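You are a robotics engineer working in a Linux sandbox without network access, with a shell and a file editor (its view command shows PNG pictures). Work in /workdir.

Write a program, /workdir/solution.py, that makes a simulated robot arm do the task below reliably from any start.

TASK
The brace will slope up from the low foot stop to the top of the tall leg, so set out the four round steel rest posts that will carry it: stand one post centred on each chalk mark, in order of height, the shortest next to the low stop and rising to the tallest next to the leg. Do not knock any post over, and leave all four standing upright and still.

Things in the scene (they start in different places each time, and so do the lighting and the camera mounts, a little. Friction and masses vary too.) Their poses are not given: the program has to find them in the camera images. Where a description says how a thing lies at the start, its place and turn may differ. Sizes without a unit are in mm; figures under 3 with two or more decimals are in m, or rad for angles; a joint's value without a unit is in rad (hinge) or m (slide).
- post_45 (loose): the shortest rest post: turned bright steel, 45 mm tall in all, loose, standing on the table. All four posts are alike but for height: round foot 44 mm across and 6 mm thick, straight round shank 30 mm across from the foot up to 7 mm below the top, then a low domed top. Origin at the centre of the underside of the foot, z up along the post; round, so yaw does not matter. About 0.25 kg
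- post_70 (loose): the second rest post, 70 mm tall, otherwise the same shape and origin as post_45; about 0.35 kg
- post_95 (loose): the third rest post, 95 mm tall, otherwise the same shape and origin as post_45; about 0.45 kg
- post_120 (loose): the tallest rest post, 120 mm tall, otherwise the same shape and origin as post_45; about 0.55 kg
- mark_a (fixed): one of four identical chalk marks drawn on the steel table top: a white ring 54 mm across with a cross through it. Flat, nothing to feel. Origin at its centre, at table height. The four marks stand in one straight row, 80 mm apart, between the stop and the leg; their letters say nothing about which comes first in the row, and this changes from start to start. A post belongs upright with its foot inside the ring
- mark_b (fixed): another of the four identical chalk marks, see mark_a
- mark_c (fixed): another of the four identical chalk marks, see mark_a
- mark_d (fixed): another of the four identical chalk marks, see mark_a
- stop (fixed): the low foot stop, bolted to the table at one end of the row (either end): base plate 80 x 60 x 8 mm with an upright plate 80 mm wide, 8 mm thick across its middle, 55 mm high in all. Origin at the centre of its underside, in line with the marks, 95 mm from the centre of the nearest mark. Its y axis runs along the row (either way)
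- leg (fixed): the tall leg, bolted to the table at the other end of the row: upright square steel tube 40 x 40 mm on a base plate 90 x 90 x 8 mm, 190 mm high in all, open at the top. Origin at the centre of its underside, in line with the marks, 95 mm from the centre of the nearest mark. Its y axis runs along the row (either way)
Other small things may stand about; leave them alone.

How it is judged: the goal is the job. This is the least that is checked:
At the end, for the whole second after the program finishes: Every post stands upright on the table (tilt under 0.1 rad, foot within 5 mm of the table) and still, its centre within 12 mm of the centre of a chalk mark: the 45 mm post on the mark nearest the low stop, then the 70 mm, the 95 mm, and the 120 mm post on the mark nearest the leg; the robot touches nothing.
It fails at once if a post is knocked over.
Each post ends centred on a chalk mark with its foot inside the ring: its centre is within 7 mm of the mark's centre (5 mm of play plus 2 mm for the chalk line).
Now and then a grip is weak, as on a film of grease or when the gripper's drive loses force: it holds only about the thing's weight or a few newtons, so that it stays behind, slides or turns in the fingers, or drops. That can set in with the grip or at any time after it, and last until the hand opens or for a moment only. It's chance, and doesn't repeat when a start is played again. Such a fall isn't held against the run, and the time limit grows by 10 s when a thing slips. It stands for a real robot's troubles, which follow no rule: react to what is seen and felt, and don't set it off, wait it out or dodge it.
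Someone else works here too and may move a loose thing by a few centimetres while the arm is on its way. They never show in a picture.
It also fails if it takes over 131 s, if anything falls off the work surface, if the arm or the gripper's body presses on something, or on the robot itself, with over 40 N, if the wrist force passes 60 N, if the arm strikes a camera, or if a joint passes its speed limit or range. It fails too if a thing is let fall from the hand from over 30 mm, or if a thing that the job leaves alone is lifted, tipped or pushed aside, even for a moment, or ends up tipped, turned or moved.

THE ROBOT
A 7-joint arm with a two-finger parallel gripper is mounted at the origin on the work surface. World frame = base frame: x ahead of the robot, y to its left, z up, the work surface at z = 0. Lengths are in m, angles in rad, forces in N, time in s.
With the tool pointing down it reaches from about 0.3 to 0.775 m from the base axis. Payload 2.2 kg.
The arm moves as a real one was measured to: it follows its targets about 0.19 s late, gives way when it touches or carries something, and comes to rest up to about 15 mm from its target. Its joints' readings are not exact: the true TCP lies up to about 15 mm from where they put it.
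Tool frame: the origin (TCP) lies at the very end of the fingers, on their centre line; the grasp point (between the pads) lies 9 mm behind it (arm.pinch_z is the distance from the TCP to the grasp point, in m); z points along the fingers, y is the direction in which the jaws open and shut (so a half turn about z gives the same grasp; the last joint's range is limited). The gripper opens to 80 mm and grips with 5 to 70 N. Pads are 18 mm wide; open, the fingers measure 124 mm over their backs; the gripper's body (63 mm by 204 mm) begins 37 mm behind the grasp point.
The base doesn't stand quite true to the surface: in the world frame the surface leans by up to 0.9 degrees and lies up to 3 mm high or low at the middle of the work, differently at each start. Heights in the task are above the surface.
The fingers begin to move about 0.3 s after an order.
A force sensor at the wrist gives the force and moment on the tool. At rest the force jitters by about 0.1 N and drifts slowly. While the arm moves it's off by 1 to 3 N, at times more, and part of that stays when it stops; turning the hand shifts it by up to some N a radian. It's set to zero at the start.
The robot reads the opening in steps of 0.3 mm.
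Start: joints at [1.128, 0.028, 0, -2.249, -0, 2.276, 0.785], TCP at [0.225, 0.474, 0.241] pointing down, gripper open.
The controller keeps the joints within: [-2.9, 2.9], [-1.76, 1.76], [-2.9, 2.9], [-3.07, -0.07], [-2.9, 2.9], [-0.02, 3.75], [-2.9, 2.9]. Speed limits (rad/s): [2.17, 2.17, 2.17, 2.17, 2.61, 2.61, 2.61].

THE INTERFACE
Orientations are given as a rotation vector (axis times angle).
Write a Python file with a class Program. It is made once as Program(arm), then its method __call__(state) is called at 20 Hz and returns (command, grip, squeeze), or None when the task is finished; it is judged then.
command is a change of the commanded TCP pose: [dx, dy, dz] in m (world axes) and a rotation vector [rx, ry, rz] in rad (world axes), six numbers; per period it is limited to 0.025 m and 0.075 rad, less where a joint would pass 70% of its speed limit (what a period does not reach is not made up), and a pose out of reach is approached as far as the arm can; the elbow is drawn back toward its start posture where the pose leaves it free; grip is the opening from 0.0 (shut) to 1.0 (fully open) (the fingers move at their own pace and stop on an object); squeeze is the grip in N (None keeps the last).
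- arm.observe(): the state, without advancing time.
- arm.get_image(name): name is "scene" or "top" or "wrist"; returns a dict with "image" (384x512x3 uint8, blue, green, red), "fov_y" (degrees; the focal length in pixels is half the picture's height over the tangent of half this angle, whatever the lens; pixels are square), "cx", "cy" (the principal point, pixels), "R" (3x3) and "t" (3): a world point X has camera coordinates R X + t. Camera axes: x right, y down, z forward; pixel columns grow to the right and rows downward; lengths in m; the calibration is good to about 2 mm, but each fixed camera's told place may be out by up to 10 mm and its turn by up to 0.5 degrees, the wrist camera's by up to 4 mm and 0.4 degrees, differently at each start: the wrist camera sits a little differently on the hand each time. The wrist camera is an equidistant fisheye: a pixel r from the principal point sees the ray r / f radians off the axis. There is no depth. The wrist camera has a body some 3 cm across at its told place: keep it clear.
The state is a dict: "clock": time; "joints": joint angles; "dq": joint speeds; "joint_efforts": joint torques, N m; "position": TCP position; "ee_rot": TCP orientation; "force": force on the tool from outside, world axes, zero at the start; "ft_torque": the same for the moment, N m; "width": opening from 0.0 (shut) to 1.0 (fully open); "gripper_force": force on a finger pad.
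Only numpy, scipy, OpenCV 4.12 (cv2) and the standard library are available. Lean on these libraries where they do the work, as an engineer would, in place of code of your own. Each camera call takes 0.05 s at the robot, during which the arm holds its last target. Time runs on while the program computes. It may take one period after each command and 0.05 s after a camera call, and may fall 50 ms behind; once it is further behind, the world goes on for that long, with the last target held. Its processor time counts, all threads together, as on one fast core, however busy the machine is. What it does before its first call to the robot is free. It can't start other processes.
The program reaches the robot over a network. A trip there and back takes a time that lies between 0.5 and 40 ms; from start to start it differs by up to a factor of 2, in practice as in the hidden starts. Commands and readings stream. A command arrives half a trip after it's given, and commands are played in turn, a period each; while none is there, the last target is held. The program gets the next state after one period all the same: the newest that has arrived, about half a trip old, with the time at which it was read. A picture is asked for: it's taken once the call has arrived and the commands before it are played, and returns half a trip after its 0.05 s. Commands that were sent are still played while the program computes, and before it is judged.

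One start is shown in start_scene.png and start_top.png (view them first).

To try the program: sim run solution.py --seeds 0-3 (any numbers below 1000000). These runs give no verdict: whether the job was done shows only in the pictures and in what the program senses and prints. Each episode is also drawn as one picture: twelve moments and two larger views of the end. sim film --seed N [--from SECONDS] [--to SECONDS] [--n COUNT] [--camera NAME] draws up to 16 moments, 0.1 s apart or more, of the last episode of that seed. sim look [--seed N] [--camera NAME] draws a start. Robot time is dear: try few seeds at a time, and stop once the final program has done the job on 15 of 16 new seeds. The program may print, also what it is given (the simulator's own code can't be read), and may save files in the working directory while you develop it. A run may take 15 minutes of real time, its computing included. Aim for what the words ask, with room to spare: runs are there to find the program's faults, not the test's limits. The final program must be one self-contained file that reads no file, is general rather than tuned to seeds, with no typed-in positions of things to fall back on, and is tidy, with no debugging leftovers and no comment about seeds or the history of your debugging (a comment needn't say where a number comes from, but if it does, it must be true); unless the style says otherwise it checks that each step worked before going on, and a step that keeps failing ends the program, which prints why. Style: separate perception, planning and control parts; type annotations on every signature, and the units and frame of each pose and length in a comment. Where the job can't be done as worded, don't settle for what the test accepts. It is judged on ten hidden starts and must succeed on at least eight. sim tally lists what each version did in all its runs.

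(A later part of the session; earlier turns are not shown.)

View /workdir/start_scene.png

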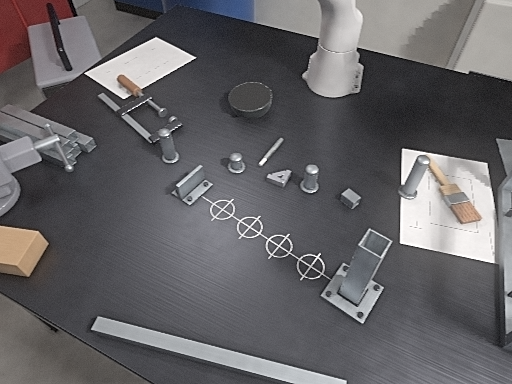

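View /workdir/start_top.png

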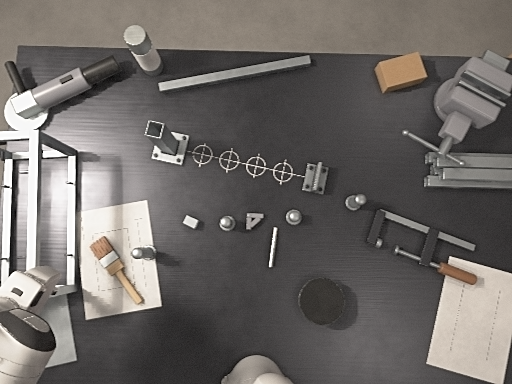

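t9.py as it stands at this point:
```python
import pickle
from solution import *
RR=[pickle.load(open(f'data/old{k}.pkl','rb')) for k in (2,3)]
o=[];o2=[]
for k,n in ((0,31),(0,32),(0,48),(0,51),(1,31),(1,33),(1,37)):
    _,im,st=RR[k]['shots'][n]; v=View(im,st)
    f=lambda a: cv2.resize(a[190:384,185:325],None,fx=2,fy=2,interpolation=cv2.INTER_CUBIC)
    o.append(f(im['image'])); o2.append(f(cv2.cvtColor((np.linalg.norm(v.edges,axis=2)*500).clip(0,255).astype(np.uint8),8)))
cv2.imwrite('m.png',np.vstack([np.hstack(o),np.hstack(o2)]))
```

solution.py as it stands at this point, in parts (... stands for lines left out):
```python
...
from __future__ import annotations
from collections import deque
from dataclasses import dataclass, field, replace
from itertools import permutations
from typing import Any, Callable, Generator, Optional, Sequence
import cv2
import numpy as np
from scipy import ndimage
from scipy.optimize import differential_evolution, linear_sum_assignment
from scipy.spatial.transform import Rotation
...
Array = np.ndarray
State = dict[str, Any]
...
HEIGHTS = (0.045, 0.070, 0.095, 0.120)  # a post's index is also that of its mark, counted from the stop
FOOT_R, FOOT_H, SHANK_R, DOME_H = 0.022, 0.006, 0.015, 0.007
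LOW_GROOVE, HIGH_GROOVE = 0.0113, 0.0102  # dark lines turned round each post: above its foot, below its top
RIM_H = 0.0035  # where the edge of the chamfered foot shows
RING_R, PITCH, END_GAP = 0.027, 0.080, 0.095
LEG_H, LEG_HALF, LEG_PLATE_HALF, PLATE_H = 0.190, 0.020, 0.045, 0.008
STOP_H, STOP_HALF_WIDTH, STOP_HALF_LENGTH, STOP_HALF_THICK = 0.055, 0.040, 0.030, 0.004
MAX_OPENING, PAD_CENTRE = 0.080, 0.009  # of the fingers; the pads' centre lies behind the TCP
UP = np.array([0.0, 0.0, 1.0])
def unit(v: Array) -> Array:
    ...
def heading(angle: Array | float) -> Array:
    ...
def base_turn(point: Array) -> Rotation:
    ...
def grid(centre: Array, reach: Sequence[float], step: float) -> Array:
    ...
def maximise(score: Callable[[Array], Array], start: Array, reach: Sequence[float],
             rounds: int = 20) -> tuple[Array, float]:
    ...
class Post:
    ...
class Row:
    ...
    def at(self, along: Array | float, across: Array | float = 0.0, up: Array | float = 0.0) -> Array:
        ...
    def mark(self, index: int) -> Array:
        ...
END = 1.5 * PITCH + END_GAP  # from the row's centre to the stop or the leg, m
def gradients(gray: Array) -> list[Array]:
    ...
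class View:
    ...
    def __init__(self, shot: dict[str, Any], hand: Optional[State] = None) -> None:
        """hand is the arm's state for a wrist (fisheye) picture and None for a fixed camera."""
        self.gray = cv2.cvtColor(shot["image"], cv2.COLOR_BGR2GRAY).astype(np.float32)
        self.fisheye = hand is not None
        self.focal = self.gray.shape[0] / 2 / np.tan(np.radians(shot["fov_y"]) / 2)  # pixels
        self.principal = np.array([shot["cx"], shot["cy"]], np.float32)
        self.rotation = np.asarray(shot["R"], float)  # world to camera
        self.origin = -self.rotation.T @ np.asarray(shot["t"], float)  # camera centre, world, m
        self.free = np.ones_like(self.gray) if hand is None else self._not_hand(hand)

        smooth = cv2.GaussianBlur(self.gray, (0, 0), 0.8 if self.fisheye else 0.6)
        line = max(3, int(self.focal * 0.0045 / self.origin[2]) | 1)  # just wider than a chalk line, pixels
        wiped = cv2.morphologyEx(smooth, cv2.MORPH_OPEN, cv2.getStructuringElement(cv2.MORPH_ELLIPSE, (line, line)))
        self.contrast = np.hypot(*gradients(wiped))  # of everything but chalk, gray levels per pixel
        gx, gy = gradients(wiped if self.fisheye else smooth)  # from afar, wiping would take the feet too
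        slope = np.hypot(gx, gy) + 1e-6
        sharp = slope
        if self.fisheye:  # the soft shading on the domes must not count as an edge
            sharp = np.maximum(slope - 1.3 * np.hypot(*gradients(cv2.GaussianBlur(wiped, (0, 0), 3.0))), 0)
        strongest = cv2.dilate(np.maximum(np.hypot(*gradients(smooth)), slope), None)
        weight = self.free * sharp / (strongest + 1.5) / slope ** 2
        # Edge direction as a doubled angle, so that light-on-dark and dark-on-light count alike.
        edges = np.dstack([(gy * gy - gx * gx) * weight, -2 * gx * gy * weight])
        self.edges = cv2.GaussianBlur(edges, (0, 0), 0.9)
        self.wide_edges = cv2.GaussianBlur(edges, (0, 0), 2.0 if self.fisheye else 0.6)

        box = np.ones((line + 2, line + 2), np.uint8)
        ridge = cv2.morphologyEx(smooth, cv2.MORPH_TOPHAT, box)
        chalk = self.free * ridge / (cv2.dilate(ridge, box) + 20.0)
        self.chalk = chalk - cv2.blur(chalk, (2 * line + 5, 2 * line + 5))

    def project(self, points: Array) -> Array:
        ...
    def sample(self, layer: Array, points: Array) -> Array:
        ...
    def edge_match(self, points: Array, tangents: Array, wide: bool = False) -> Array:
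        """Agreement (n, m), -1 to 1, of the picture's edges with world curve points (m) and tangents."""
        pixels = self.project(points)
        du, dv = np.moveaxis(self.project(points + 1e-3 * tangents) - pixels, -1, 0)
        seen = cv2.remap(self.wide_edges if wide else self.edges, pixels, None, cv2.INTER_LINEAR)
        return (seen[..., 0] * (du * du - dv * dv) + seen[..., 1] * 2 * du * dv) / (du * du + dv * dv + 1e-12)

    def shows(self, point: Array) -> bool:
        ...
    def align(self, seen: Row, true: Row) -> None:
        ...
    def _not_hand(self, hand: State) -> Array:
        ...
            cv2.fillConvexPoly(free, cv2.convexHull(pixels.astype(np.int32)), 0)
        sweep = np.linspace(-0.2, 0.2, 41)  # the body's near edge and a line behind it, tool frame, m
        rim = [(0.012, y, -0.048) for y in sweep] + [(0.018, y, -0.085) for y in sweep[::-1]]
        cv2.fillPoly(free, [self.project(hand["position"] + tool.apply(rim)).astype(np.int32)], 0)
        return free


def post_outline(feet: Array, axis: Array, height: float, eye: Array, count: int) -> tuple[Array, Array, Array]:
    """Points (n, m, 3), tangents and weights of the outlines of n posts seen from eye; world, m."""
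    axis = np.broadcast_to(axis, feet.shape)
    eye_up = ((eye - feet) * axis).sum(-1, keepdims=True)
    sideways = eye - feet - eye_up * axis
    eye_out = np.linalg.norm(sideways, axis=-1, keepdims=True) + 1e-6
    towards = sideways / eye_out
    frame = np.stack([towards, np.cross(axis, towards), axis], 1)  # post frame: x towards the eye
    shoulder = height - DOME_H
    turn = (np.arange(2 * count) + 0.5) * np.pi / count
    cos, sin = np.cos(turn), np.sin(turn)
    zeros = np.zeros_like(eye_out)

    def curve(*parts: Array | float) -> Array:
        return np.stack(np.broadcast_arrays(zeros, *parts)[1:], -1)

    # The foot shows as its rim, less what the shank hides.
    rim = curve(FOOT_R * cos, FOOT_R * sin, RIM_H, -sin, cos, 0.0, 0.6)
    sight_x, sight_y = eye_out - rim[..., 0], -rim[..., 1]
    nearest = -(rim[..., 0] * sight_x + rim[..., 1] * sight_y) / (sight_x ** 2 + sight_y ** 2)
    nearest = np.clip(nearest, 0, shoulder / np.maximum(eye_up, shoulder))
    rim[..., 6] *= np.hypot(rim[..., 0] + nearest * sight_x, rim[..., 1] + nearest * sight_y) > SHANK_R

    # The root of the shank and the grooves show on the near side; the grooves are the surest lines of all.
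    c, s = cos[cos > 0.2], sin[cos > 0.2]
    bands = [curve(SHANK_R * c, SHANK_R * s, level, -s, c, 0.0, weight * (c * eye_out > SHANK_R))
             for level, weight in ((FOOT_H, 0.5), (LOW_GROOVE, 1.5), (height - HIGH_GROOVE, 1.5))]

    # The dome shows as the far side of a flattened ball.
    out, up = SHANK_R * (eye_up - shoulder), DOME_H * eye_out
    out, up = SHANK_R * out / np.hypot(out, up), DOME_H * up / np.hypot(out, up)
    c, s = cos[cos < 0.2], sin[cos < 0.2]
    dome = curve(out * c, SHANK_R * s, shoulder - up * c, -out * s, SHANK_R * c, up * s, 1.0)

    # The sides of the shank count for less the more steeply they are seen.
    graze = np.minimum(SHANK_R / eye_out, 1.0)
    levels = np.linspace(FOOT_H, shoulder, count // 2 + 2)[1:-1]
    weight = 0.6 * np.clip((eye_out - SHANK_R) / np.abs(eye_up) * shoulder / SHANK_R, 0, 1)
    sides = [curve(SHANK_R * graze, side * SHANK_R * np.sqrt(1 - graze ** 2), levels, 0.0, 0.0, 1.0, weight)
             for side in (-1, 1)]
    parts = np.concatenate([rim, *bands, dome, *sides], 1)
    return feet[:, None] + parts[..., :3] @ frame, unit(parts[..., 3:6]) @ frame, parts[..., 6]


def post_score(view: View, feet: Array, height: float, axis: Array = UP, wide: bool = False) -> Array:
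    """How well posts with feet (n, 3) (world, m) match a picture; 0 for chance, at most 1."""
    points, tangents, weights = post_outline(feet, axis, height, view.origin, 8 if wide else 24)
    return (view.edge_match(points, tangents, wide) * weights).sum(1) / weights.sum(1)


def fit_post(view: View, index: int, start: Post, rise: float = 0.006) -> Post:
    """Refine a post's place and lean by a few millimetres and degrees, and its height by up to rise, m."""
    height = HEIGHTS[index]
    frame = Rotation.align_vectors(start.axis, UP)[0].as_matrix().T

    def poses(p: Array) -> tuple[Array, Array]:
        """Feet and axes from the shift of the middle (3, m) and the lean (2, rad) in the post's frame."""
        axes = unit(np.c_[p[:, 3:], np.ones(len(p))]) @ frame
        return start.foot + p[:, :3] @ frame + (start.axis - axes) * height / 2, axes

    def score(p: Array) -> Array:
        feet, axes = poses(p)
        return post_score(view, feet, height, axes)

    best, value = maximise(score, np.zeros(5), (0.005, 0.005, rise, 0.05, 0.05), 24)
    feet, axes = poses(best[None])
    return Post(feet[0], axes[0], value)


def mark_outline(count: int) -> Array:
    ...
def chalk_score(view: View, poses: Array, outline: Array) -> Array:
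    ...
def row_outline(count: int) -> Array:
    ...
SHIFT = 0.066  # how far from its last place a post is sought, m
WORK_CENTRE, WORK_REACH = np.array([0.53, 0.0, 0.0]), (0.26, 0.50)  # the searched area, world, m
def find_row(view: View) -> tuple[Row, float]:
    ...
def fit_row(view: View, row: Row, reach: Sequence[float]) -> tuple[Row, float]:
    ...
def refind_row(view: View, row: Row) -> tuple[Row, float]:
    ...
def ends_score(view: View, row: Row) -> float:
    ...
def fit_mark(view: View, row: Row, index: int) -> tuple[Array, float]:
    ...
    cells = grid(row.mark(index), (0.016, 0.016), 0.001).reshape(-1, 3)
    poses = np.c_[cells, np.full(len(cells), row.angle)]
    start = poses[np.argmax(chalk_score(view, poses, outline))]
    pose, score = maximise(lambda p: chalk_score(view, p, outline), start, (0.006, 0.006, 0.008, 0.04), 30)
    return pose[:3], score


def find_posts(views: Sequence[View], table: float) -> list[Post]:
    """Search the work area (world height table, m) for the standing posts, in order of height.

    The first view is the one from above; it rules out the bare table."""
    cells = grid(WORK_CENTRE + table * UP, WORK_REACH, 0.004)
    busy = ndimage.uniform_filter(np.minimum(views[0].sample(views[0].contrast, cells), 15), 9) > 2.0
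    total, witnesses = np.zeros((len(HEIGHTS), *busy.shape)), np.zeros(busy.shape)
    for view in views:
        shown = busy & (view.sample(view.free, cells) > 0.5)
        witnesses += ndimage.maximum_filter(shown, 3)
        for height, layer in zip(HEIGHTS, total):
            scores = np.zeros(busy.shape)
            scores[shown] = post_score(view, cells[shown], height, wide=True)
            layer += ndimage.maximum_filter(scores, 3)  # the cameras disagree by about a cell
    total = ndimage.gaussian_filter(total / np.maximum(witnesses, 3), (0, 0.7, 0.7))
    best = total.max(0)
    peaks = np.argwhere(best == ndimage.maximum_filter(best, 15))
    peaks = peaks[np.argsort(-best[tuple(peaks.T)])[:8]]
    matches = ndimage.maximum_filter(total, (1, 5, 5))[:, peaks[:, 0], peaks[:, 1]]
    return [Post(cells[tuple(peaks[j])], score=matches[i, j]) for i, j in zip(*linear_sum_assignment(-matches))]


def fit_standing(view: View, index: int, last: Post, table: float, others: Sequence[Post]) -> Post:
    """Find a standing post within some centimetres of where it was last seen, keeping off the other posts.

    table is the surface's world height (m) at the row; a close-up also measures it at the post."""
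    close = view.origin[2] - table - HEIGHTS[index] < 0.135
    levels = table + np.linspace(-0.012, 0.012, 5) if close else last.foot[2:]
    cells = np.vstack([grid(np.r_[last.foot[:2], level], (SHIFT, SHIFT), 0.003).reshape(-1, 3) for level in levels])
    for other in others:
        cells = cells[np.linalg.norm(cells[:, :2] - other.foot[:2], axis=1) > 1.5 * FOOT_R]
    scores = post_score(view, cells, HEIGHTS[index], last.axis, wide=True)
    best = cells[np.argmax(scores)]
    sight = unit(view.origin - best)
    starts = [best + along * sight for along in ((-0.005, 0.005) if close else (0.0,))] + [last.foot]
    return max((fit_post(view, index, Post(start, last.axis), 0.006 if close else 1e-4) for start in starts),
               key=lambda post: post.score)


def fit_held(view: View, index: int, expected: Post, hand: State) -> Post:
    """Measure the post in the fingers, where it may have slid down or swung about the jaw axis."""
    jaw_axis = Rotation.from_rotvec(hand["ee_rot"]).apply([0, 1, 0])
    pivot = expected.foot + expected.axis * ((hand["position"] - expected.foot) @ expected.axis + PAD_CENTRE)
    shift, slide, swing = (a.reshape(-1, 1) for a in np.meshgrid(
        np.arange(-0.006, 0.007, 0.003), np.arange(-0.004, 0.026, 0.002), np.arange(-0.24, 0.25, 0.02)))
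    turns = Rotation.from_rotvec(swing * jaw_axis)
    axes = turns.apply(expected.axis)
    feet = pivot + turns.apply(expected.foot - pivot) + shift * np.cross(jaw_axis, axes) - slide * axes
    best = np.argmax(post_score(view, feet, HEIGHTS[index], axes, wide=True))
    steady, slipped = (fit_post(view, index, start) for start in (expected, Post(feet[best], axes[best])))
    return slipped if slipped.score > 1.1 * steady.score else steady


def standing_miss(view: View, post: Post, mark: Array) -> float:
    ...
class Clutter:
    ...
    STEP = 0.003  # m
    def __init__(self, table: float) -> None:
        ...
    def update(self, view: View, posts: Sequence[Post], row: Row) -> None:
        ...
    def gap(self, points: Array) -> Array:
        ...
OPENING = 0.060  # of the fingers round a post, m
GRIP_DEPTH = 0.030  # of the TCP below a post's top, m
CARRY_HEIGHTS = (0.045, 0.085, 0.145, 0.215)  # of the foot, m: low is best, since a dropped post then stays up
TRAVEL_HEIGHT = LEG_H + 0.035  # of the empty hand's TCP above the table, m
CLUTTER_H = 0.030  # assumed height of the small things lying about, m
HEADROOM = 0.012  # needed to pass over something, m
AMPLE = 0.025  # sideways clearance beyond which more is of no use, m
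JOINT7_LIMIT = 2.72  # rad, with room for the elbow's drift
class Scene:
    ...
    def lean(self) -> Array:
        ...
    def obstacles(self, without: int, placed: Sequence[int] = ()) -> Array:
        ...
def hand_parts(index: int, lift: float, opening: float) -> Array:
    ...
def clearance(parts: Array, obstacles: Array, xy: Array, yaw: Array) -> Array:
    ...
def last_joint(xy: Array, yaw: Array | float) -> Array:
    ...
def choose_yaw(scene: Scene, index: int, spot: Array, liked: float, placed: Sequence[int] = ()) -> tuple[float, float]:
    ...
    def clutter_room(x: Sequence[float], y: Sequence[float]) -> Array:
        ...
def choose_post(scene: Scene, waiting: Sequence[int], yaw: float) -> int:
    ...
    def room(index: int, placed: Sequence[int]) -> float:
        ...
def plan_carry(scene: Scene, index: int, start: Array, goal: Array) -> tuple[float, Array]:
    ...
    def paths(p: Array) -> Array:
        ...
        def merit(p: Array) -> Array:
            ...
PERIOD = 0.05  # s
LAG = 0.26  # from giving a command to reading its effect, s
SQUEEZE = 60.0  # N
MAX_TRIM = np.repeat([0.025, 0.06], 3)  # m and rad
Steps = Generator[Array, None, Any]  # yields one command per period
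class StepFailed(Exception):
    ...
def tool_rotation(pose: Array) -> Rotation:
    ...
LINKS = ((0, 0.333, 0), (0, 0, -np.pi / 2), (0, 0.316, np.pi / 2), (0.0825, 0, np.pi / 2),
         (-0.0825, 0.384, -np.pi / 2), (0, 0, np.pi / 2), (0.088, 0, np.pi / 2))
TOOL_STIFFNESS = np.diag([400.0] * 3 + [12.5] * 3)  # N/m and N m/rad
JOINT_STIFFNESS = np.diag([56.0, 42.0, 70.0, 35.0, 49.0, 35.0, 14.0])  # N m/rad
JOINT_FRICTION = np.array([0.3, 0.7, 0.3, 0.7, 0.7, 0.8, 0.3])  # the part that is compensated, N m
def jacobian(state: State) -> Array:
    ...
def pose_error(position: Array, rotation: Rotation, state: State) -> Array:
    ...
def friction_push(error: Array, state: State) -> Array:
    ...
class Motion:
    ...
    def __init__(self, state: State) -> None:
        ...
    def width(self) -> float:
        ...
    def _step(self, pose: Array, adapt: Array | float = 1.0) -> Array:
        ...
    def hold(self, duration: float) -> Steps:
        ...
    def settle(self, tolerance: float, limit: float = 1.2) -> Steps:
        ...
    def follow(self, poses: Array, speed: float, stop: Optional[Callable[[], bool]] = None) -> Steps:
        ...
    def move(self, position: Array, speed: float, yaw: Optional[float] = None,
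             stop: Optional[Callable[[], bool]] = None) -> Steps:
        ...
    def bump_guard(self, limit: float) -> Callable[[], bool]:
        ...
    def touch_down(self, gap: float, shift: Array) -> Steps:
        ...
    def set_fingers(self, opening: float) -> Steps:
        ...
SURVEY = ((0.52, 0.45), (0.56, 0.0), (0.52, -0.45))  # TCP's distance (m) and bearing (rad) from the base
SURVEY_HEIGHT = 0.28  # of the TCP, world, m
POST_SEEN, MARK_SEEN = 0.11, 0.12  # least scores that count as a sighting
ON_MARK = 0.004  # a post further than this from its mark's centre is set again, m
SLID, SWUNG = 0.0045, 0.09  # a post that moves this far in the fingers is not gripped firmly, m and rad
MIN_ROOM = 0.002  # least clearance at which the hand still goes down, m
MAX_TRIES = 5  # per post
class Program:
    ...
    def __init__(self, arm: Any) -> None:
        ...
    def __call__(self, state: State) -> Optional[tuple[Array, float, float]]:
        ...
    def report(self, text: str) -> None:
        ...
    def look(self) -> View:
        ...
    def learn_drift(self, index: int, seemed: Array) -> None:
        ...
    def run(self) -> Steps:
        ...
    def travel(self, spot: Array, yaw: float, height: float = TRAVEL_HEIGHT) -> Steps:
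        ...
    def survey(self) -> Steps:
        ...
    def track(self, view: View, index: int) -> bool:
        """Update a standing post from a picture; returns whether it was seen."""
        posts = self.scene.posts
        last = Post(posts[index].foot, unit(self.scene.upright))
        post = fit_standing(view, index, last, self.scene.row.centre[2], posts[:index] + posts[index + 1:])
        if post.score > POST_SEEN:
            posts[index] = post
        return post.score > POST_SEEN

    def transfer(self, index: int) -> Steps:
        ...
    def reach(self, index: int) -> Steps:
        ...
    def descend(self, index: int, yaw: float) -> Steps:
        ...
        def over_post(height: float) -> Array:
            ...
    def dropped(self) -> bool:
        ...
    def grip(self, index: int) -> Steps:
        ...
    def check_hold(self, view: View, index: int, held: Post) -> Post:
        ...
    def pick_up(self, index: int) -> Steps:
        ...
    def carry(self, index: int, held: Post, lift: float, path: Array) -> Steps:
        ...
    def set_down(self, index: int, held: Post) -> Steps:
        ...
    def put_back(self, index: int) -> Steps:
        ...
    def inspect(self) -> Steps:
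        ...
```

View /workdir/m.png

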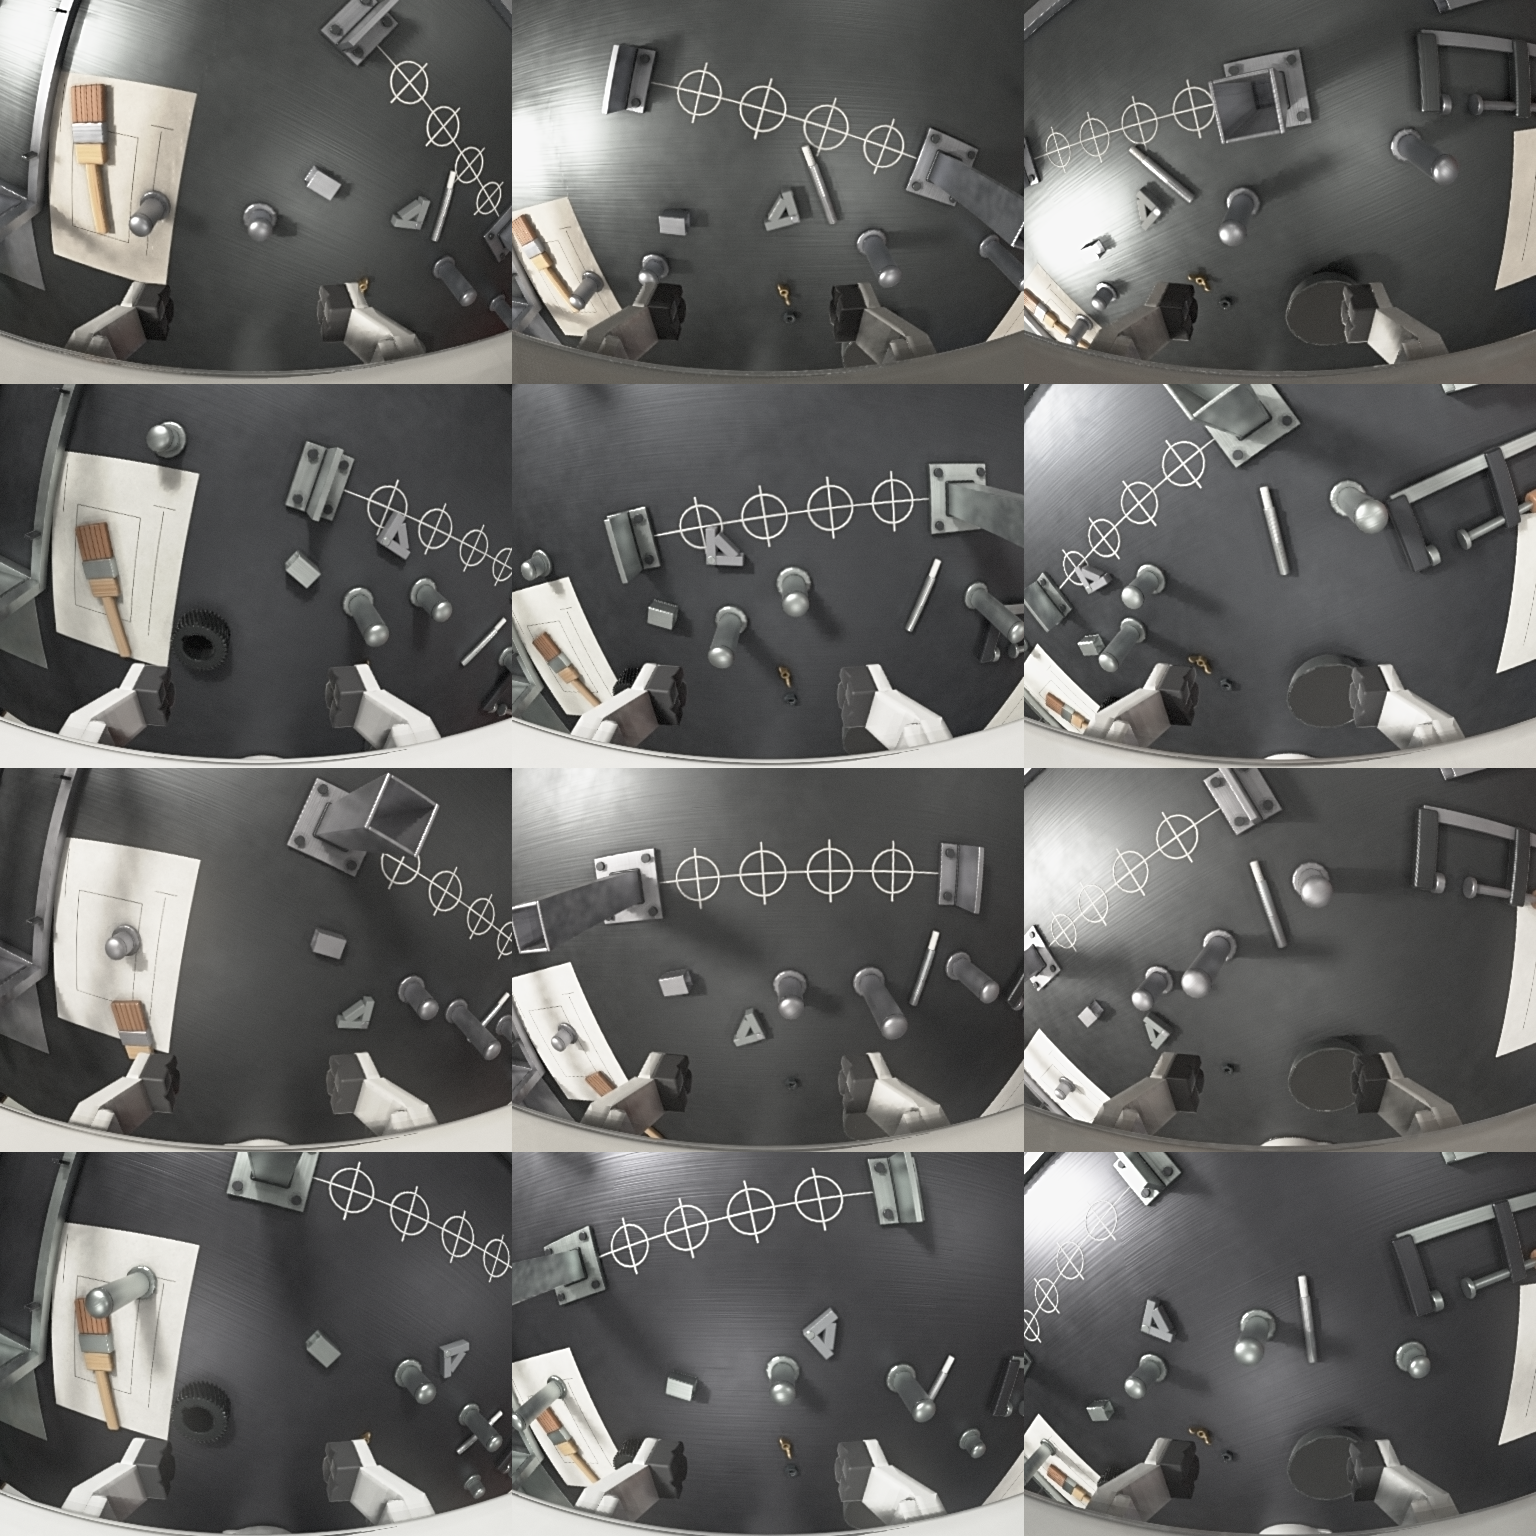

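```bash
cd /workdir; cat > t12.py <<'E'
import pickle,time
from solution import *
from multiprocessing import Pool
np.set_printoptions(precision=2,suppress=True,linewidth=170)
files=[f'data/sv{k}.pkl' for k in range(9,17)]+[f'data/old{k}.pkl' for k in (2,4,5)]
def fields(v,img):
    sm=cv2.GaussianBlur(v.gray,(0,0),.8); line=max(3,int(v.focal*.0045/v.origin[2])|1)
    w=cv2.morphologyEx(sm,cv2.MORPH_OPEN,cv2.getStructuringElement(cv2.MORPH_ELLIPSE,(line,line)))
    gx,gy=gradients(w); m=np.hypot(gx,gy)+1e-6; st=cv2.dilate(np.maximum(np.hypot(*gradients(sm)),m),None)
    out={'sharp2':v.wide_edges}
    for nm,k,m0,bl in (('sharp1.3',1.3,1.5,1.3),('soft',0,3,1.3),('half',.7,3,1.3),('half6',.7,6,1.3)):
        sh=np.maximum(m-k*np.hypot(*gradients(cv2.GaussianBlur(w,(0,0),3))),0); wt=v.free*sh/(st+m0)/m**2
        out[nm]=cv2.GaussianBlur(np.dstack([(gy*gy-gx*gx)*wt,-2*gx*gy*wt]),(0,0),bl)
    b=cv2.GaussianBlur(img.astype(np.float32),(0,0),3); lo=b.min(2); hi=b.max(2)
    return out,np.clip((lo-45)/45,0,1)*np.clip((45-(hi-lo))/20,0,1)
def job(f):
    sh=pickle.load(open(f,'rb'))['shots'][:5]
    F=[View(s[1]) for s in sh[:2]]; R=[find_row(v)[0] for v in F]; W=[View(*s[1:]) for s in sh[2:]]
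    row=refind_row(W[1],R[0])[0]
    for v,r in zip(F,R): v.align(r,row)
    ps=find_posts(F,row.centre[2]); cells=grid(WORK_CENTRE+row.centre*UP,WORK_REACH,.004).reshape(-1,3); res={}
    for v,s in zip(W,sh[2:]):
        fl,gate=fields(v,s[1]['image'])
        c=cells[(np.linalg.norm(cells[:,:2]-v.origin[:2],axis=1)<.27)]; c=c[v.sample(v.free,c[None])[0]>.5]
        D=np.array([np.linalg.norm(c[:,:2]-p.foot[:2],axis=1) for p in ps])
        for i,h in enumerate(HEIGHTS):
            P,T,Wt=post_outline(c,UP,h,v.origin,8); g=v.sample(gate,(c+UP*(h-.002))[None])[0]
            for nm,fld in fl.items():
                v.wide_edges=fld; E=v.edge_match(P,T,True); m=(E*Wt).sum(1)/Wt.sum(1)
                rim=(E*Wt)[:,:16].sum(1)/(Wt[:,:16].sum(1)+1e-6); dome=E[:,34:44].mean(1)
                for ag,sc in (('mean',m),('gate',m*g),('geo',g*np.cbrt(np.maximum(m,0)*np.maximum(rim,0)*np.maximum(dome,0))),('geo2',g*np.sqrt(np.maximum(m,0)*np.clip(np.minimum(rim,dome),0,1)))):
                    r=res.setdefault((nm,ag),([],[],[]))
                    if D[i].min()<.004 and v.shows(ps[i].foot+h*UP): r[0].append(sc[D[i]<.016].max())
                    k=D.min(0)>.06; r[1].append(sc[k].max())
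    return res
with Pool(4) as p: A=p.map(job,files)
for k in A[0]:
    T=np.concatenate([a[k][0] for a in A]);Fa=np.concatenate([a[k][1] for a in A]); n=np.median(T)
    print(k,len(T),round(n,2),'true pct',np.percentile(T,[0,5,15])/n,'false',np.percentile(Fa,[50,90,100])/n)
E
OMP_NUM_THREADS=1 python3 t12.py
```

```text
('sharp2', 'mean') 69 0.13 true pct [0.73 0.87 0.91] false [0.71 0.88 1.03]
('sharp2', 'gate') 69 0.13 true pct [0.73 0.87 0.91] false [0.69 0.88 1.03]
('sharp2', 'geo') 69 0.12 true pct [0.58 0.74 0.81] false [0.62 0.79 1.07]
('sharp2', 'geo2') 69 0.1 true pct [0.46 0.64 0.76] false [0.68 0.85 1.25]
('sharp1.3', 'mean') 69 0.15 true pct [0.73 0.83 0.91] false [0.7  0.86 0.98]
('sharp1.3', 'gate') 69 0.15 true pct [0.73 0.83 0.91] false [0.69 0.86 0.98]
('sharp1.3', 'geo') 69 0.14 true pct [0.58 0.67 0.78] false [0.59 0.75 0.99]
('sharp1.3', 'geo2') 69 0.12 true pct [0.51 0.62 0.74] false [0.65 0.8  1.15]
('soft', 'mean') 69 0.31 true pct [0.69 0.81 0.88] false [0.6  0.74 0.86]
('soft', 'gate') 69 0.31 true pct [0.69 0.81 0.88] false [0.59 0.73 0.86]
('soft', 'geo') 69 0.36 true pct [0.64 0.75 0.91] false [0.45 0.57 0.69]
('soft', 'geo2') 69 0.34 true pct [0.57 0.73 0.9 ] false [0.44 0.53 0.67]
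('half', 'mean') 69 0.21 true pct [0.69 0.86 0.91] false [0.61 0.74 0.92]
('half', 'gate') 69 0.21 true pct [0.69 0.86 0.91] false [0.6  0.74 0.92]
('half', 'geo') 69 0.23 true pct [0.72 0.79 0.92] false [0.47 0.57 0.69]
('half', 'geo2') 69 0.21 true pct [0.59 0.8  0.86] false [0.47 0.56 0.72]
('half6', 'mean') 69 0.18 true pct [0.68 0.87 0.92] false [0.63 0.78 0.95]
('half6', 'gate') 69 0.18 true pct [0.68 0.87 0.92] false [0.62 0.78 0.95]
('half6', 'geo') 69 0.2 true pct [0.73 0.8  0.9 ] false [0.47 0.57 0.75]
('half6', 'geo2') 69 0.18 true pct [0.61 0.79 0.86] false [0.46 0.58 0.78]
```

```bash
cd /workdir; python3 - <<'E'
exec(open('ed.py').read())
cut("        sharp = slope\n","        box = np.ones",'''        shading = np.hypot(*gradients(cv2.GaussianBlur(wiped, (0, 0), 3.0))) if self.fisheye else 0.0
        strongest = cv2.dilate(np.maximum(np.hypot(*gradients(smooth)), slope), None)
        # Edge direction as a doubled angle, so that light-on-dark and dark-on-light count alike.
        direction = np.dstack([gy * gy - gx * gx, -2 * gx * gy]) * (self.free / slope ** 2)[..., None]

        def edges(discount: float, floor: float, blur: float) -> Array:
            """Directions weighted by edge strength, less a share of the soft shading; blur in pixels."""
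            strength = np.maximum(slope - discount * shading, 0) / (strongest + floor)
            return cv2.GaussianBlur(direction * strength[..., None], (0, 0), blur)

        spread = max(1.3, 0.3 * line) if self.fisheye else 0.6
        self.sharp_edges = edges(1.3, 1.5, 0.9)  # for measuring: the domes' shading must not count
        self.wide_edges = edges(0.7, 3.0, spread) * np.hypot(spread, 1.0) / np.hypot(1.3, 1.0)  # for searching
        colour = cv2.GaussianBlur(shot["image"].astype(np.float32), (0, 0), line if self.fisheye else 1.0)
        self.steel = (np.clip((colour.min(2) - 35) / 35, 0, 1)  # 1 where light and gray, like a dome
                      * np.clip((50 - np.ptp(colour, axis=2)) / 20, 0, 1))

''')
rep("if wide else self.edges,","if wide else self.sharp_edges,")
rep('''def post_outline(feet: Array, axis: Array, height: float, eye: Array, count: int) -> tuple[Array, Array, Array]:
    """Points (n, m, 3), tangents and weights of the outlines of n posts seen from eye; world, m."""''',
'''def post_outline(feet: Array, axis: Array, height: float, eye: Array, count: int) -> tuple[Array, Array, Array]:
    """Points (n, m, 3), tangents and weights of the outlines of n posts seen from eye; world, m.

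    The first 2 * count points lie on the foot's rim and the next count on the dome."""''')
rep("    c, s = cos[cos < 0.2], sin[cos < 0.2]\n","    c, s = cos[cos < 0], sin[cos < 0]\n")
rep("[rim, *bands, dome, *sides]","[rim, dome, *bands, *sides]")
cut("def post_score(","def fit_post(",'''def post_likeness(view: View, feet: Array, height: float, axis: Array = UP) -> Array:
    """How much a picture looks like posts at feet (n, 3) (world, m): foot and dome must both be there."""
    count = 8 if len(feet) > 500 else 16
    points, tangents, weights = post_outline(feet, axis, height, view.origin, count)
    matches = view.edge_match(points, tangents, wide=True) * weights
    whole, rim, dome = (np.maximum(matches[:, part].sum(1), 0) / (weights[:, part].sum(1) + 0.5)
                        for part in (slice(None), slice(2 * count), slice(2 * count, 3 * count)))
    return np.cbrt(whole * rim * dome) * view.sample(view.steel, (feet + (height - DOME_H / 2) * axis)[:, None])[:, 0]


def post_sharpness(view: View, feet: Array, height: float, axis: Array) -> Array:
    """How exactly the outlines of posts at feet (n, 3) (world, m) lie on a close-up's sharp edges."""
    points, tangents, weights = post_outline(feet, axis, height, view.origin, 24)
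    return (view.edge_match(points, tangents) * weights).sum(1) / weights.sum(1)


''')
cut("def fit_post(","    height = HEIGHTS[index]\n    frame",'''def fit_post(view: View, index: int, start: Post, close: bool = True) -> Post:
    """Refine a post's place and lean by a few millimetres and degrees; its height only in a close-up."""
''')
rep('''        return post_score(view, feet, height, axes)

    best, value = maximise(score, np.zeros(5), (0.005, 0.005, rise, 0.05, 0.05), 24)''','''        return (post_sharpness if close else post_likeness)(view, feet, height, axes)

    reach = (0.005, 0.005, 0.006, 0.05, 0.05) if close else (0.005, 0.005, 1e-4, 0.03, 0.03)
    best, value = maximise(score, np.zeros(5), reach, 24 if close else 12)''')
cut("def fit_standing(","def fit_held",'''def fit_standing(view: View, index: int, last: Post, table: float, others: Sequence[Post]) -> Post:
    """Find a standing post within some centimetres of where it was last seen, keeping off the other posts.

    table is the surface's world height (m) at the row; a close-up also measures it at the post.
    The score is the likeness."""
    close = view.origin[2] - table - HEIGHTS[index] < 0.135
    levels = table + np.linspace(-0.012, 0.012, 5) if close else last.foot[2:]
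    cells = np.vstack([grid(np.r_[last.foot[:2], level], (SHIFT, SHIFT), 0.003).reshape(-1, 3) for level in levels])
    for other in others:
        cells = cells[np.linalg.norm(cells[:, :2] - other.foot[:2], axis=1) > 1.5 * FOOT_R]
    best = cells[np.argmax(post_likeness(view, cells, HEIGHTS[index], last.axis))]
    sight = unit(view.origin - best)
    starts = [best - 0.005 * sight, best + 0.005 * sight, last.foot] if close else [best]
    post = max((fit_post(view, index, Post(start, last.axis), close) for start in starts), key=lambda fit: fit.score)
    return replace(post, score=float(post_likeness(view, post.foot[None], HEIGHTS[index], post.axis)[0]))


''')
rep("np.argmax(post_score(view, feet, HEIGHTS[index], axes, wide=True))","np.argmax(post_likeness(view, feet, HEIGHTS[index], axes))")
cut("def find_posts(","def fit_standing(",'''def find_posts(fixed: Sequence[View], close: Sequence[View], table: float, known: dict[int, Post]) -> list[Post]:
    """Search the work area (world height table, m) for the standing posts that are not known, by height.

    The fixed cameras' pictures are older than the wrist's, so a post may have been moved in between."""
    step = 0.004
    cells = grid(WORK_CENTRE + table * UP, WORK_REACH, step)

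    def evidence(views: Sequence[View]) -> Array:
        """Likeness per height and cell, averaged over the pictures that show the cell well."""
        total, witnesses = np.zeros((len(HEIGHTS), *cells.shape[:2])), np.zeros(cells.shape[:2])
        for view in views:
            shown = view.sample(view.free, cells) > 0.5
            if view.fisheye:
                shown &= np.linalg.norm(cells[..., :2] - view.origin[:2], axis=-1) < 0.33
            witnesses += shown
            shown &= ndimage.maximum_filter(view.sample(view.contrast, cells), 7) > 5  # skip the bare table
            for height, layer in zip(HEIGHTS, total):
                scores = np.zeros(shown.shape)
                scores[shown] = post_likeness(view, cells[shown], height)
                layer += ndimage.maximum_filter(scores, 3)  # the cameras disagree by about a cell
        return total / np.maximum(witnesses, 1)

    earlier, later = evidence(fixed), evidence(close)
    moved = 0.7 * ndimage.maximum_filter(earlier, (1, 21, 21))
    total = ndimage.gaussian_filter(later + np.maximum(earlier, moved), (0, 0.7, 0.7))
    for post in known.values():
        total[:, np.linalg.norm(cells[..., :2] - post.foot[:2], axis=-1) < 2 * FOOT_R] = 0
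    best = total.max(0)
    peaks = np.argwhere(best == ndimage.maximum_filter(best, 21))
    peaks = peaks[np.argsort(-best[tuple(peaks.T)])[:8]]
    sought = [index for index in range(len(HEIGHTS)) if index not in known]
    matches = ndimage.maximum_filter(total, (1, 5, 5))[:, peaks[:, 0], peaks[:, 1]][sought]
    print(np.round(matches, 2))
    found = {sought[i]: Post(cells[tuple(peaks[j])], score=matches[i, j]) for i, j in zip(*linear_sum_assignment(-matches))}
    return [{**known, **found}[index] for index in range(len(HEIGHTS))]


''')
save()
E
cat > t13.py <<'E'
import pickle,time,io,contextlib
from solution import *
from multiprocessing import Pool
np.set_printoptions(precision=2,suppress=True,linewidth=170)
files=[f'data/sv{k}.pkl' for k in range(9,17)]+[f'data/old{k}.pkl' for k in (2,4,5,6)]
def job(f):
  with contextlib.redirect_stdout(io.StringIO()) as o:
    sh=pickle.load(open(f,'rb'))['shots'][:5]
    F=[View(s[1]) for s in sh[:2]]; R=[find_row(v)[0] for v in F]; W=[View(*s[1:]) for s in sh[2:]]
    row=refind_row(W[1],R[0])[0]
    for v,r in zip(F,R): v.align(r,row)
    t=time.time();ps=find_posts(F,W,row.centre[2],{}); print(f,[(p.foot[:2]*1000).astype(int).tolist() for p in ps],round(time.time()-t,1),round(sum(ends_score(v,row)-ends_score(v,Row(row.centre,row.angle+np.pi)) for v in F),2))
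  return o.getvalue()
def job2(k):
    R=pickle.load(open(f'data/old{k}.pkl','rb')); out=[]; tb=R['ev'][1][3][2]
    for name,n,i,p,ax,sc,x in R['ev']:
        if name!='fit_standing': continue
        v=View(*R['shots'][n][1:]); close=v.origin[2]-tb-HEIGHTS[i]<.135
        r=fit_standing(v,i,Post(np.r_[p[:2]+.003,tb]),tb,[])
        oth=[Post(e[3]) for e in R['ev'] if e[0] in('fit_standing','fit_held') and e[1]<=n]
        a=fit_standing(v,i,Post(np.r_[p[:2]+.03,tb]),tb,[Post(r.foot)]+oth[-30:])
        out.append(f"{k} {n} i{i} {'C' if close else 'F'} {r.score:.2f} abs {a.score:.2f} d={np.round((r.foot-p)*1000).astype(int).tolist()}")
    return out
with Pool(4) as p:
    print(*p.map(job,files),sep='')
    o=sum(p.map(job2,(2,4,5,6)),[])
    for i in range(0,len(o),3): print(*[x.ljust(50) for x in o[i:i+3]])
E
OMP_NUM_THREADS=1 python3 t13.py
```

```text
[[0.55 0.25 0.34 0.2  0.18 0.17 0.1  0.12]
 [0.28 0.29 0.53 0.26 0.14 0.16 0.16 0.1 ]
 [0.24 0.4  0.22 0.42 0.12 0.14 0.17 0.16]
 [0.22 0.53 0.25 0.22 0.08 0.17 0.15 0.11]]
data/sv9.pkl [[466, 128], [534, -160], [534, 304], [490, -272]] 2.1 -1.84
[[0.3  0.3  0.43 0.2  0.26 0.19 0.1  0.08]
 [0.34 0.47 0.25 0.24 0.18 0.15 0.07 0.15]
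 [0.5  0.29 0.21 0.25 0.15 0.16 0.18 0.18]
 [0.28 0.19 0.19 0.36 0.18 0.15 0.1  0.17]]
data/sv10.pkl [[378, 176], [334, 312], [426, -144], [406, -364]] 2.0 -1.68
[[0.59 0.3  0.18 0.3  0.23 0.18 0.18 0.17]
 [0.3  0.36 0.27 0.39 0.17 0.16 0.15 0.11]
 [0.29 0.5  0.29 0.22 0.17 0.12 0.17 0.13]
 [0.27 0.28 0.46 0.21 0.15 0.09 0.09 0.13]]
data/sv11.pkl [[506, -120], [382, 188], [418, -368], [590, 164]] 1.9 -1.99
[[0.3  0.23 0.51 0.33 0.22 0.09 0.15 0.15]
 [0.54 0.24 0.28 0.34 0.16 0.21 0.19 0.19]
 [0.22 0.4  0.18 0.5  0.16 0.1  0.16 0.14]
 [0.23 0.54 0.22 0.24 0.13 0.15 0.15 0.12]]
data/sv12.pkl [[522, 364], [494, -28], [438, 56], [474, -308]] 2.0 -1.93
[[0.57 0.38 0.19 0.34 0.27 0.1  0.14 0.15]
 [0.28 0.36 0.29 0.49 0.19 0.12 0.12 0.17]
 [0.14 0.52 0.33 0.24 0.17 0.16 0.13 0.15]
 [0.18 0.28 0.51 0.29 0.17 0.18 0.17 0.14]]
data/sv13.pkl [[410, -376], [474, 188], [442, -104], [562, 152]] 1.9 2.12
[[0.31 0.28 0.31 0.5  0.26 0.19 0.18 0.18]
 [0.39 0.37 0.52 0.22 0.17 0.1  0.15 0.16]
 [0.35 0.56 0.25 0.2  0.16 0.15 0.17 0.15]
 [0.57 0.22 0.26 0.19 0.16 0.14 0.12 0.1 ]]
data/sv14.pkl [[362, 368], [466, -24], [494, -272], [470, -132]] 1.9 1.85
[[0.34 0.29 0.35 0.46 0.28 0.14 0.12 0.18]
 [0.37 0.32 0.53 0.26 0.16 0.21 0.18 0.14]
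 [0.56 0.36 0.21 0.24 0.17 0.12 0.18 0.13]
 [0.26 0.55 0.22 0.23 0.14 0.15 0.16 0.17]]
data/sv15.pkl [[438, 260], [446, 76], [534, -212], [386, -320]] 2.0 2.15
[[0.31 0.35 0.5  0.3  0.24 0.12 0.17 0.09]
 [0.53 0.27 0.2  0.25 0.16 0.21 0.17 0.09]
 [0.21 0.52 0.13 0.27 0.16 0.12 0.16 0.1 ]
 [0.24 0.2  0.08 0.41 0.12 0.17 0.15 0.17]]
data/sv16.pkl [[326, -348], [466, -16], [454, -180], [422, 364]] 1.8 2.07
[[0.33 0.23 0.47 0.26 0.06 0.15 0.15 0.12]
 [0.53 0.36 0.24 0.24 0.16 0.19 0.18 0.13]
 [0.24 0.52 0.25 0.24 0.13 0.08 0.16 0.17]
 [0.24 0.27 0.19 0.39 0.2  0.07 0.15 0.14]]
data/old2.pkl [[466, 176], [438, -52], [446, -244], [562, 348]] 2.0 1.94
[[0.53 0.31 0.33 0.22 0.27 0.23 0.19 0.21]
 [0.32 0.35 0.5  0.27 0.2  0.25 0.14 0.16]
 [0.3  0.51 0.28 0.31 0.15 0.2  0.21 0.17]
 [0.23 0.34 0.18 0.48 0.15 0.16 0.14 0.14]]
data/old4.pkl [[458, 16], [442, 140], [458, -100], [478, -392]] 1.9 1.84
[[0.53 0.32 0.26 0.27 0.07 0.14 0.2  0.16]
 [0.33 0.33 0.27 0.45 0.12 0.2  0.16 0.13]
 [0.25 0.52 0.35 0.21 0.14 0.14 0.16 0.17]
 [0.28 0.28 0.47 0.21 0.2  0.17 0.15 0.19]]
data/old5.pkl [[514, -156], [526, 56], [494, -68], [522, 232]] 2.1 1.78
[[0.44 0.33 0.29 0.39 0.25 0.14 0.18 0.18]
 [0.62 0.37 0.37 0.26 0.18 0.15 0.15 0.16]
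 [0.3  0.34 0.48 0.18 0.17 0.19 0.14 0.16]
 [0.2  0.49 0.22 0.15 0.14 0.15 0.09 0.13]]
data/old6.pkl [[470, 260], [434, -264], [446, 84], [466, -108]] 2.0 -1.89

2 5 i3 F 0.26 abs 0.15 d=[0, 0, 0]                 2 6 i3 C 0.31 abs 0.11 d=[0, 0, 1]                 2 7 i3 C 0.28 abs 0.03 d=[0, 0, 2]                
2 12 i2 F 0.24 abs 0.13 d=[0, 0, 0]                2 13 i2 C 0.30 abs 0.16 d=[0, 0, 1]                2 14 i2 C 0.27 abs 0.02 d=[0, 0, 0]               
2 20 i1 F 0.24 abs 0.06 d=[0, 0, 0]                2 21 i1 C 0.29 abs 0.00 d=[0, 0, 3]                2 22 i1 C 0.23 abs 0.00 d=[0, 1, 1]               
2 23 i1 C 0.30 abs 0.00 d=[0, 0, 1]                2 24 i1 C 0.25 abs 0.00 d=[0, 1, 1]                2 29 i0 F 0.24 abs 0.08 d=[0, 0, 0]               
2 30 i0 C 0.27 abs 0.06 d=[-1, 0, 0]               2 31 i0 C 0.23 abs 0.07 d=[-2, 0, 0]               2 33 i0 C 0.27 abs 0.08 d=[-1, 0, 1]              
2 34 i0 C 0.23 abs 0.07 d=[-2, 0, 0]               2 36 i0 C 0.27 abs 0.06 d=[-1, 0, 0]               2 37 i0 C 0.25 abs 0.07 d=[-2, 0, 0]              
2 39 i0 C 0.27 abs 0.11 d=[-1, 0, 0]               2 40 i0 C 0.24 abs 0.00 d=[-2, 0, 0]               2 41 i0 F 0.25 abs 0.06 d=[0, 0, 1]               
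2 42 i0 C 0.27 abs 0.05 d=[-1, 0, 1]               2 43 i0 C 0.23 abs 0.00 d=[-2, 0, 0]               2 44 i0 C 0.27 abs 0.05 d=[-1, 0, 1]              
2 45 i0 C 0.23 abs 0.08 d=[-2, 1, 0]               2 56 i0 F 0.28 abs 0.08 d=[0, 1, 0]                2 56 i1 F 0.29 abs 0.15 d=[0, 1, 2]               
2 57 i0 C 0.28 abs 0.06 d=[0, 1, 0]                2 58 i0 C 0.30 abs 0.05 d=[0, 1, 0]                4 5 i3 F 0.23 abs 0.08 d=[0, 0, 0]                
4 6 i3 C 0.23 abs 0.13 d=[0, 0, 0]                 4 7 i3 C 0.18 abs 0.04 d=[0, 0, 0]                 4 12 i2 F 0.21 abs 0.12 d=[-2, -4, 0]             
4 12 i0 F 0.24 abs 0.04 d=[-1, -3, 0]              4 13 i2 C 0.16 abs 0.11 d=[0, 0, 0]                4 14 i2 C 0.20 abs 0.07 d=[0, 0, 0]               
4 19 i1 F 0.25 abs 0.07 d=[3, -5, 0]               4 19 i0 F 0.23 abs 0.07 d=[3, -4, 0]               4 19 i2 F 0.22 abs 0.07 d=[3, -4, -5]             
4 19 i3 F 0.23 abs 0.06 d=[4, -3, -6]              4 20 i1 C 0.25 abs 0.06 d=[0, 0, 0]                4 21 i1 C 0.23 abs 0.08 d=[0, 0, 0]               
4 26 i0 F 0.24 abs 0.05 d=[2, -6, 0]               4 26 i1 F 0.20 abs 0.04 d=[3, -5, -5]              4 27 i0 C 0.26 abs 0.07 d=[0, 0, 0]               
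4 28 i0 C 0.18 abs 0.05 d=[0, 0, -1]               4 33 i0 F 0.25 abs 0.08 d=[7, 71, -6]              4 33 i1 F 0.25 abs 0.09 d=[11, -5, -5]            
4 33 i2 F 0.23 abs 0.08 d=[9, 4, -5]               4 33 i3 F 0.23 abs 0.12 d=[2, -3, -6]              4 34 i2 F 0.18 abs 0.06 d=[1, -5, -5]             
4 34 i0 F 0.28 abs 0.06 d=[7, 69, -6]              4 34 i1 F 0.27 abs 0.06 d=[3, -7, -5]              4 34 i3 F 0.19 abs 0.09 d=[2, -4, -6]             
4 35 i2 C 0.16 abs 0.09 d=[0, 0, 0]                4 36 i2 C 0.19 abs 0.03 d=[0, 0, 0]                4 41 i1 F 0.21 abs 0.07 d=[2, -6, -5]             
4 41 i0 F 0.21 abs 0.08 d=[4, -5, -6]              4 41 i2 F 0.16 abs 0.05 d=[1, -6, -5]              4 41 i3 F 0.09 abs 0.07 d=[6, 8, -6]              
4 42 i1 C 0.19 abs 0.00 d=[0, 0, 0]                4 43 i1 C 0.19 abs 0.09 d=[0, 0, 0]                4 48 i0 F 0.23 abs 0.08 d=[5, 0, -6]              
4 48 i1 F 0.21 abs 0.02 d=[1, -5, -5]              4 48 i2 F 0.17 abs 0.03 d=[0, -5, -5]              4 49 i0 C 0.23 abs 0.00 d=[0, 0, 0]               
4 50 i0 C 0.21 abs 0.02 d=[0, 0, 0]                4 55 i0 F 0.26 abs 0.08 d=[1, 69, -5]              4 55 i1 F 0.25 abs 0.09 d=[9, -14, -5]            
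4 55 i2 F 0.23 abs 0.11 d=[8, 4, -5]               4 55 i3 F 0.23 abs 0.09 d=[1, -4, -6]              4 56 i2 F 0.19 abs 0.06 d=[2, -6, -5]             
4 56 i0 F 0.26 abs 0.06 d=[8, 68, -5]              4 56 i1 F 0.24 abs 0.06 d=[3, -8, -5]              4 56 i3 F 0.19 abs 0.10 d=[3, -6, -6]             
4 57 i2 C 0.16 abs 0.02 d=[0, 0, 0]                5 5 i3 F 0.22 abs 0.05 d=[0, 0, 0]                 5 6 i3 C 0.27 abs 0.11 d=[0, 0, 0]                
5 7 i3 C 0.28 abs 0.00 d=[0, 0, 0]                 5 12 i2 F 0.24 abs 0.10 d=[-2, -6, 0]              5 12 i0 F 0.21 abs 0.04 d=[-4, -8, 0]             
5 12 i1 F 0.19 abs 0.07 d=[-2, -9, 0]              5 12 i3 F 0.11 abs 0.05 d=[-3, -8, 2]              5 13 i2 C 0.23 abs 0.00 d=[0, 0, 0]               
5 14 i2 C 0.16 abs 0.05 d=[0, 0, 0]                5 19 i1 F 0.25 abs 0.06 d=[-1, -9, 0]              5 19 i2 F 0.17 abs 0.11 d=[-2, -7, 3]             
5 19 i3 F 0.19 abs 0.12 d=[-1, -8, 2]              5 20 i1 C 0.16 abs 0.06 d=[0, 0, 0]                5 21 i1 C 0.23 abs 0.06 d=[0, 0, 0]               
5 26 i0 F 0.21 abs 0.05 d=[7, 1, 0]                5 26 i1 F 0.21 abs 0.04 d=[-3, -10, 3]             5 26 i2 F 0.19 abs 0.08 d=[-3, -10, 3]            
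5 27 i0 C 0.24 abs 0.00 d=[0, 0, 0]                5 28 i0 C 0.23 abs 0.00 d=[0, 0, 0]                5 33 i0 F 0.28 abs 0.06 d=[5, 57, 5]              
5 33 i1 F 0.27 abs 0.12 d=[-2, -10, 3]             5 33 i2 F 0.28 abs 0.06 d=[-1, -13, 3]             5 33 i3 F 0.23 abs 0.08 d=[-1, -10, 2]            
5 34 i3 F 0.17 abs 0.10 d=[0, -12, 2]              5 34 i2 F 0.27 abs 0.05 d=[0, -12, 3]              5 35 i3 C 0.26 abs 0.00 d=[0, 0, 0]               
5 36 i3 C 0.27 abs 0.06 d=[0, 0, 0]                5 41 i0 F 0.22 abs 0.03 d=[-9, -4, 5]              5 41 i1 F 0.17 abs 0.05 d=[-4, -11, 3]            
5 41 i2 F 0.21 abs 0.11 d=[-6, -13, 3]             5 42 i0 C 0.28 abs 0.07 d=[0, 0, 0]                5 43 i0 C 0.25 abs 0.04 d=[0, 0, -1]              
5 48 i0 F 0.29 abs 0.06 d=[8, 61, 6]               5 48 i1 F 0.28 abs 0.10 d=[0, -5, 3]               5 48 i2 F 0.28 abs 0.06 d=[0, -12, 3]             
5 48 i3 F 0.23 abs 0.10 d=[0, -8, 1]               5 49 i3 F 0.18 abs 0.10 d=[1, -12, 1]              5 49 i2 F 0.25 abs 0.05 d=[1, -11, 3]             
5 50 i3 C 0.26 abs 0.14 d=[0, 0, 0]                5 51 i3 C 0.27 abs 0.06 d=[0, 0, 0]                5 56 i0 F 0.20 abs 0.06 d=[-3, -10, 6]            
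5 56 i1 F 0.18 abs 0.05 d=[-3, -11, 3]             5 56 i2 F 0.20 abs 0.11 d=[-5, -14, 3]             5 57 i0 C 0.26 abs 0.05 d=[0, 0, 0]               
6 5 i3 F 0.27 abs 0.07 d=[0, 0, 0]                 6 5 i1 F 0.21 abs 0.09 d=[1, 1, 0]                 6 6 i3 C 0.28 abs 0.12 d=[0, 0, 0]                
6 7 i3 C 0.28 abs 0.04 d=[0, 0, 0]                 6 12 i2 F 0.19 abs 0.15 d=[3, -8, 0]               6 13 i2 C 0.26 abs 0.07 d=[0, 0, 0]               
6 14 i2 C 0.30 abs 0.00 d=[0, 0, 0]                6 19 i1 F 0.20 abs 0.06 d=[-2, -6, 0]              6 20 i1 C 0.24 abs 0.06 d=[0, 0, 0]               
6 21 i1 C 0.31 abs 0.00 d=[0, 0, 0]                6 26 i0 F 0.07 abs 0.08 d=[1, 55, 0]               6 27 i0 F 0.09 abs 0.07 d=[-1, 57, 0]             
6 28 i0 C 0.00 abs 0.11 d=[-1, 0, 16]              6 29 i0 F 0.11 abs 0.10 d=[42, 70, 21]             6 30 i0 C 0.17 abs 0.08 d=[-23, 27, 8]            
6 31 i0 F 0.15 abs 0.11 d=[3, 23, 21]              6 32 i0 F 0.14 abs 0.11 d=[-44, 51, 21]            6 33 i0 C 0.06 abs 0.15 d=[-2, 1, 1]              
6 34 i0 F 0.12 abs 0.11 d=[3, -18, 21]             6 35 i0 C 0.00 abs 0.13 d=[1, 2, 1]                6 36 i0 F 0.11 abs 0.10 d=[-1, -14, -2]           
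6 37 i0 F 0.13 abs 0.10 d=[-69, -19, -2]           6 38 i0 F 0.11 abs 0.11 d=[-35, -16, -3]
```

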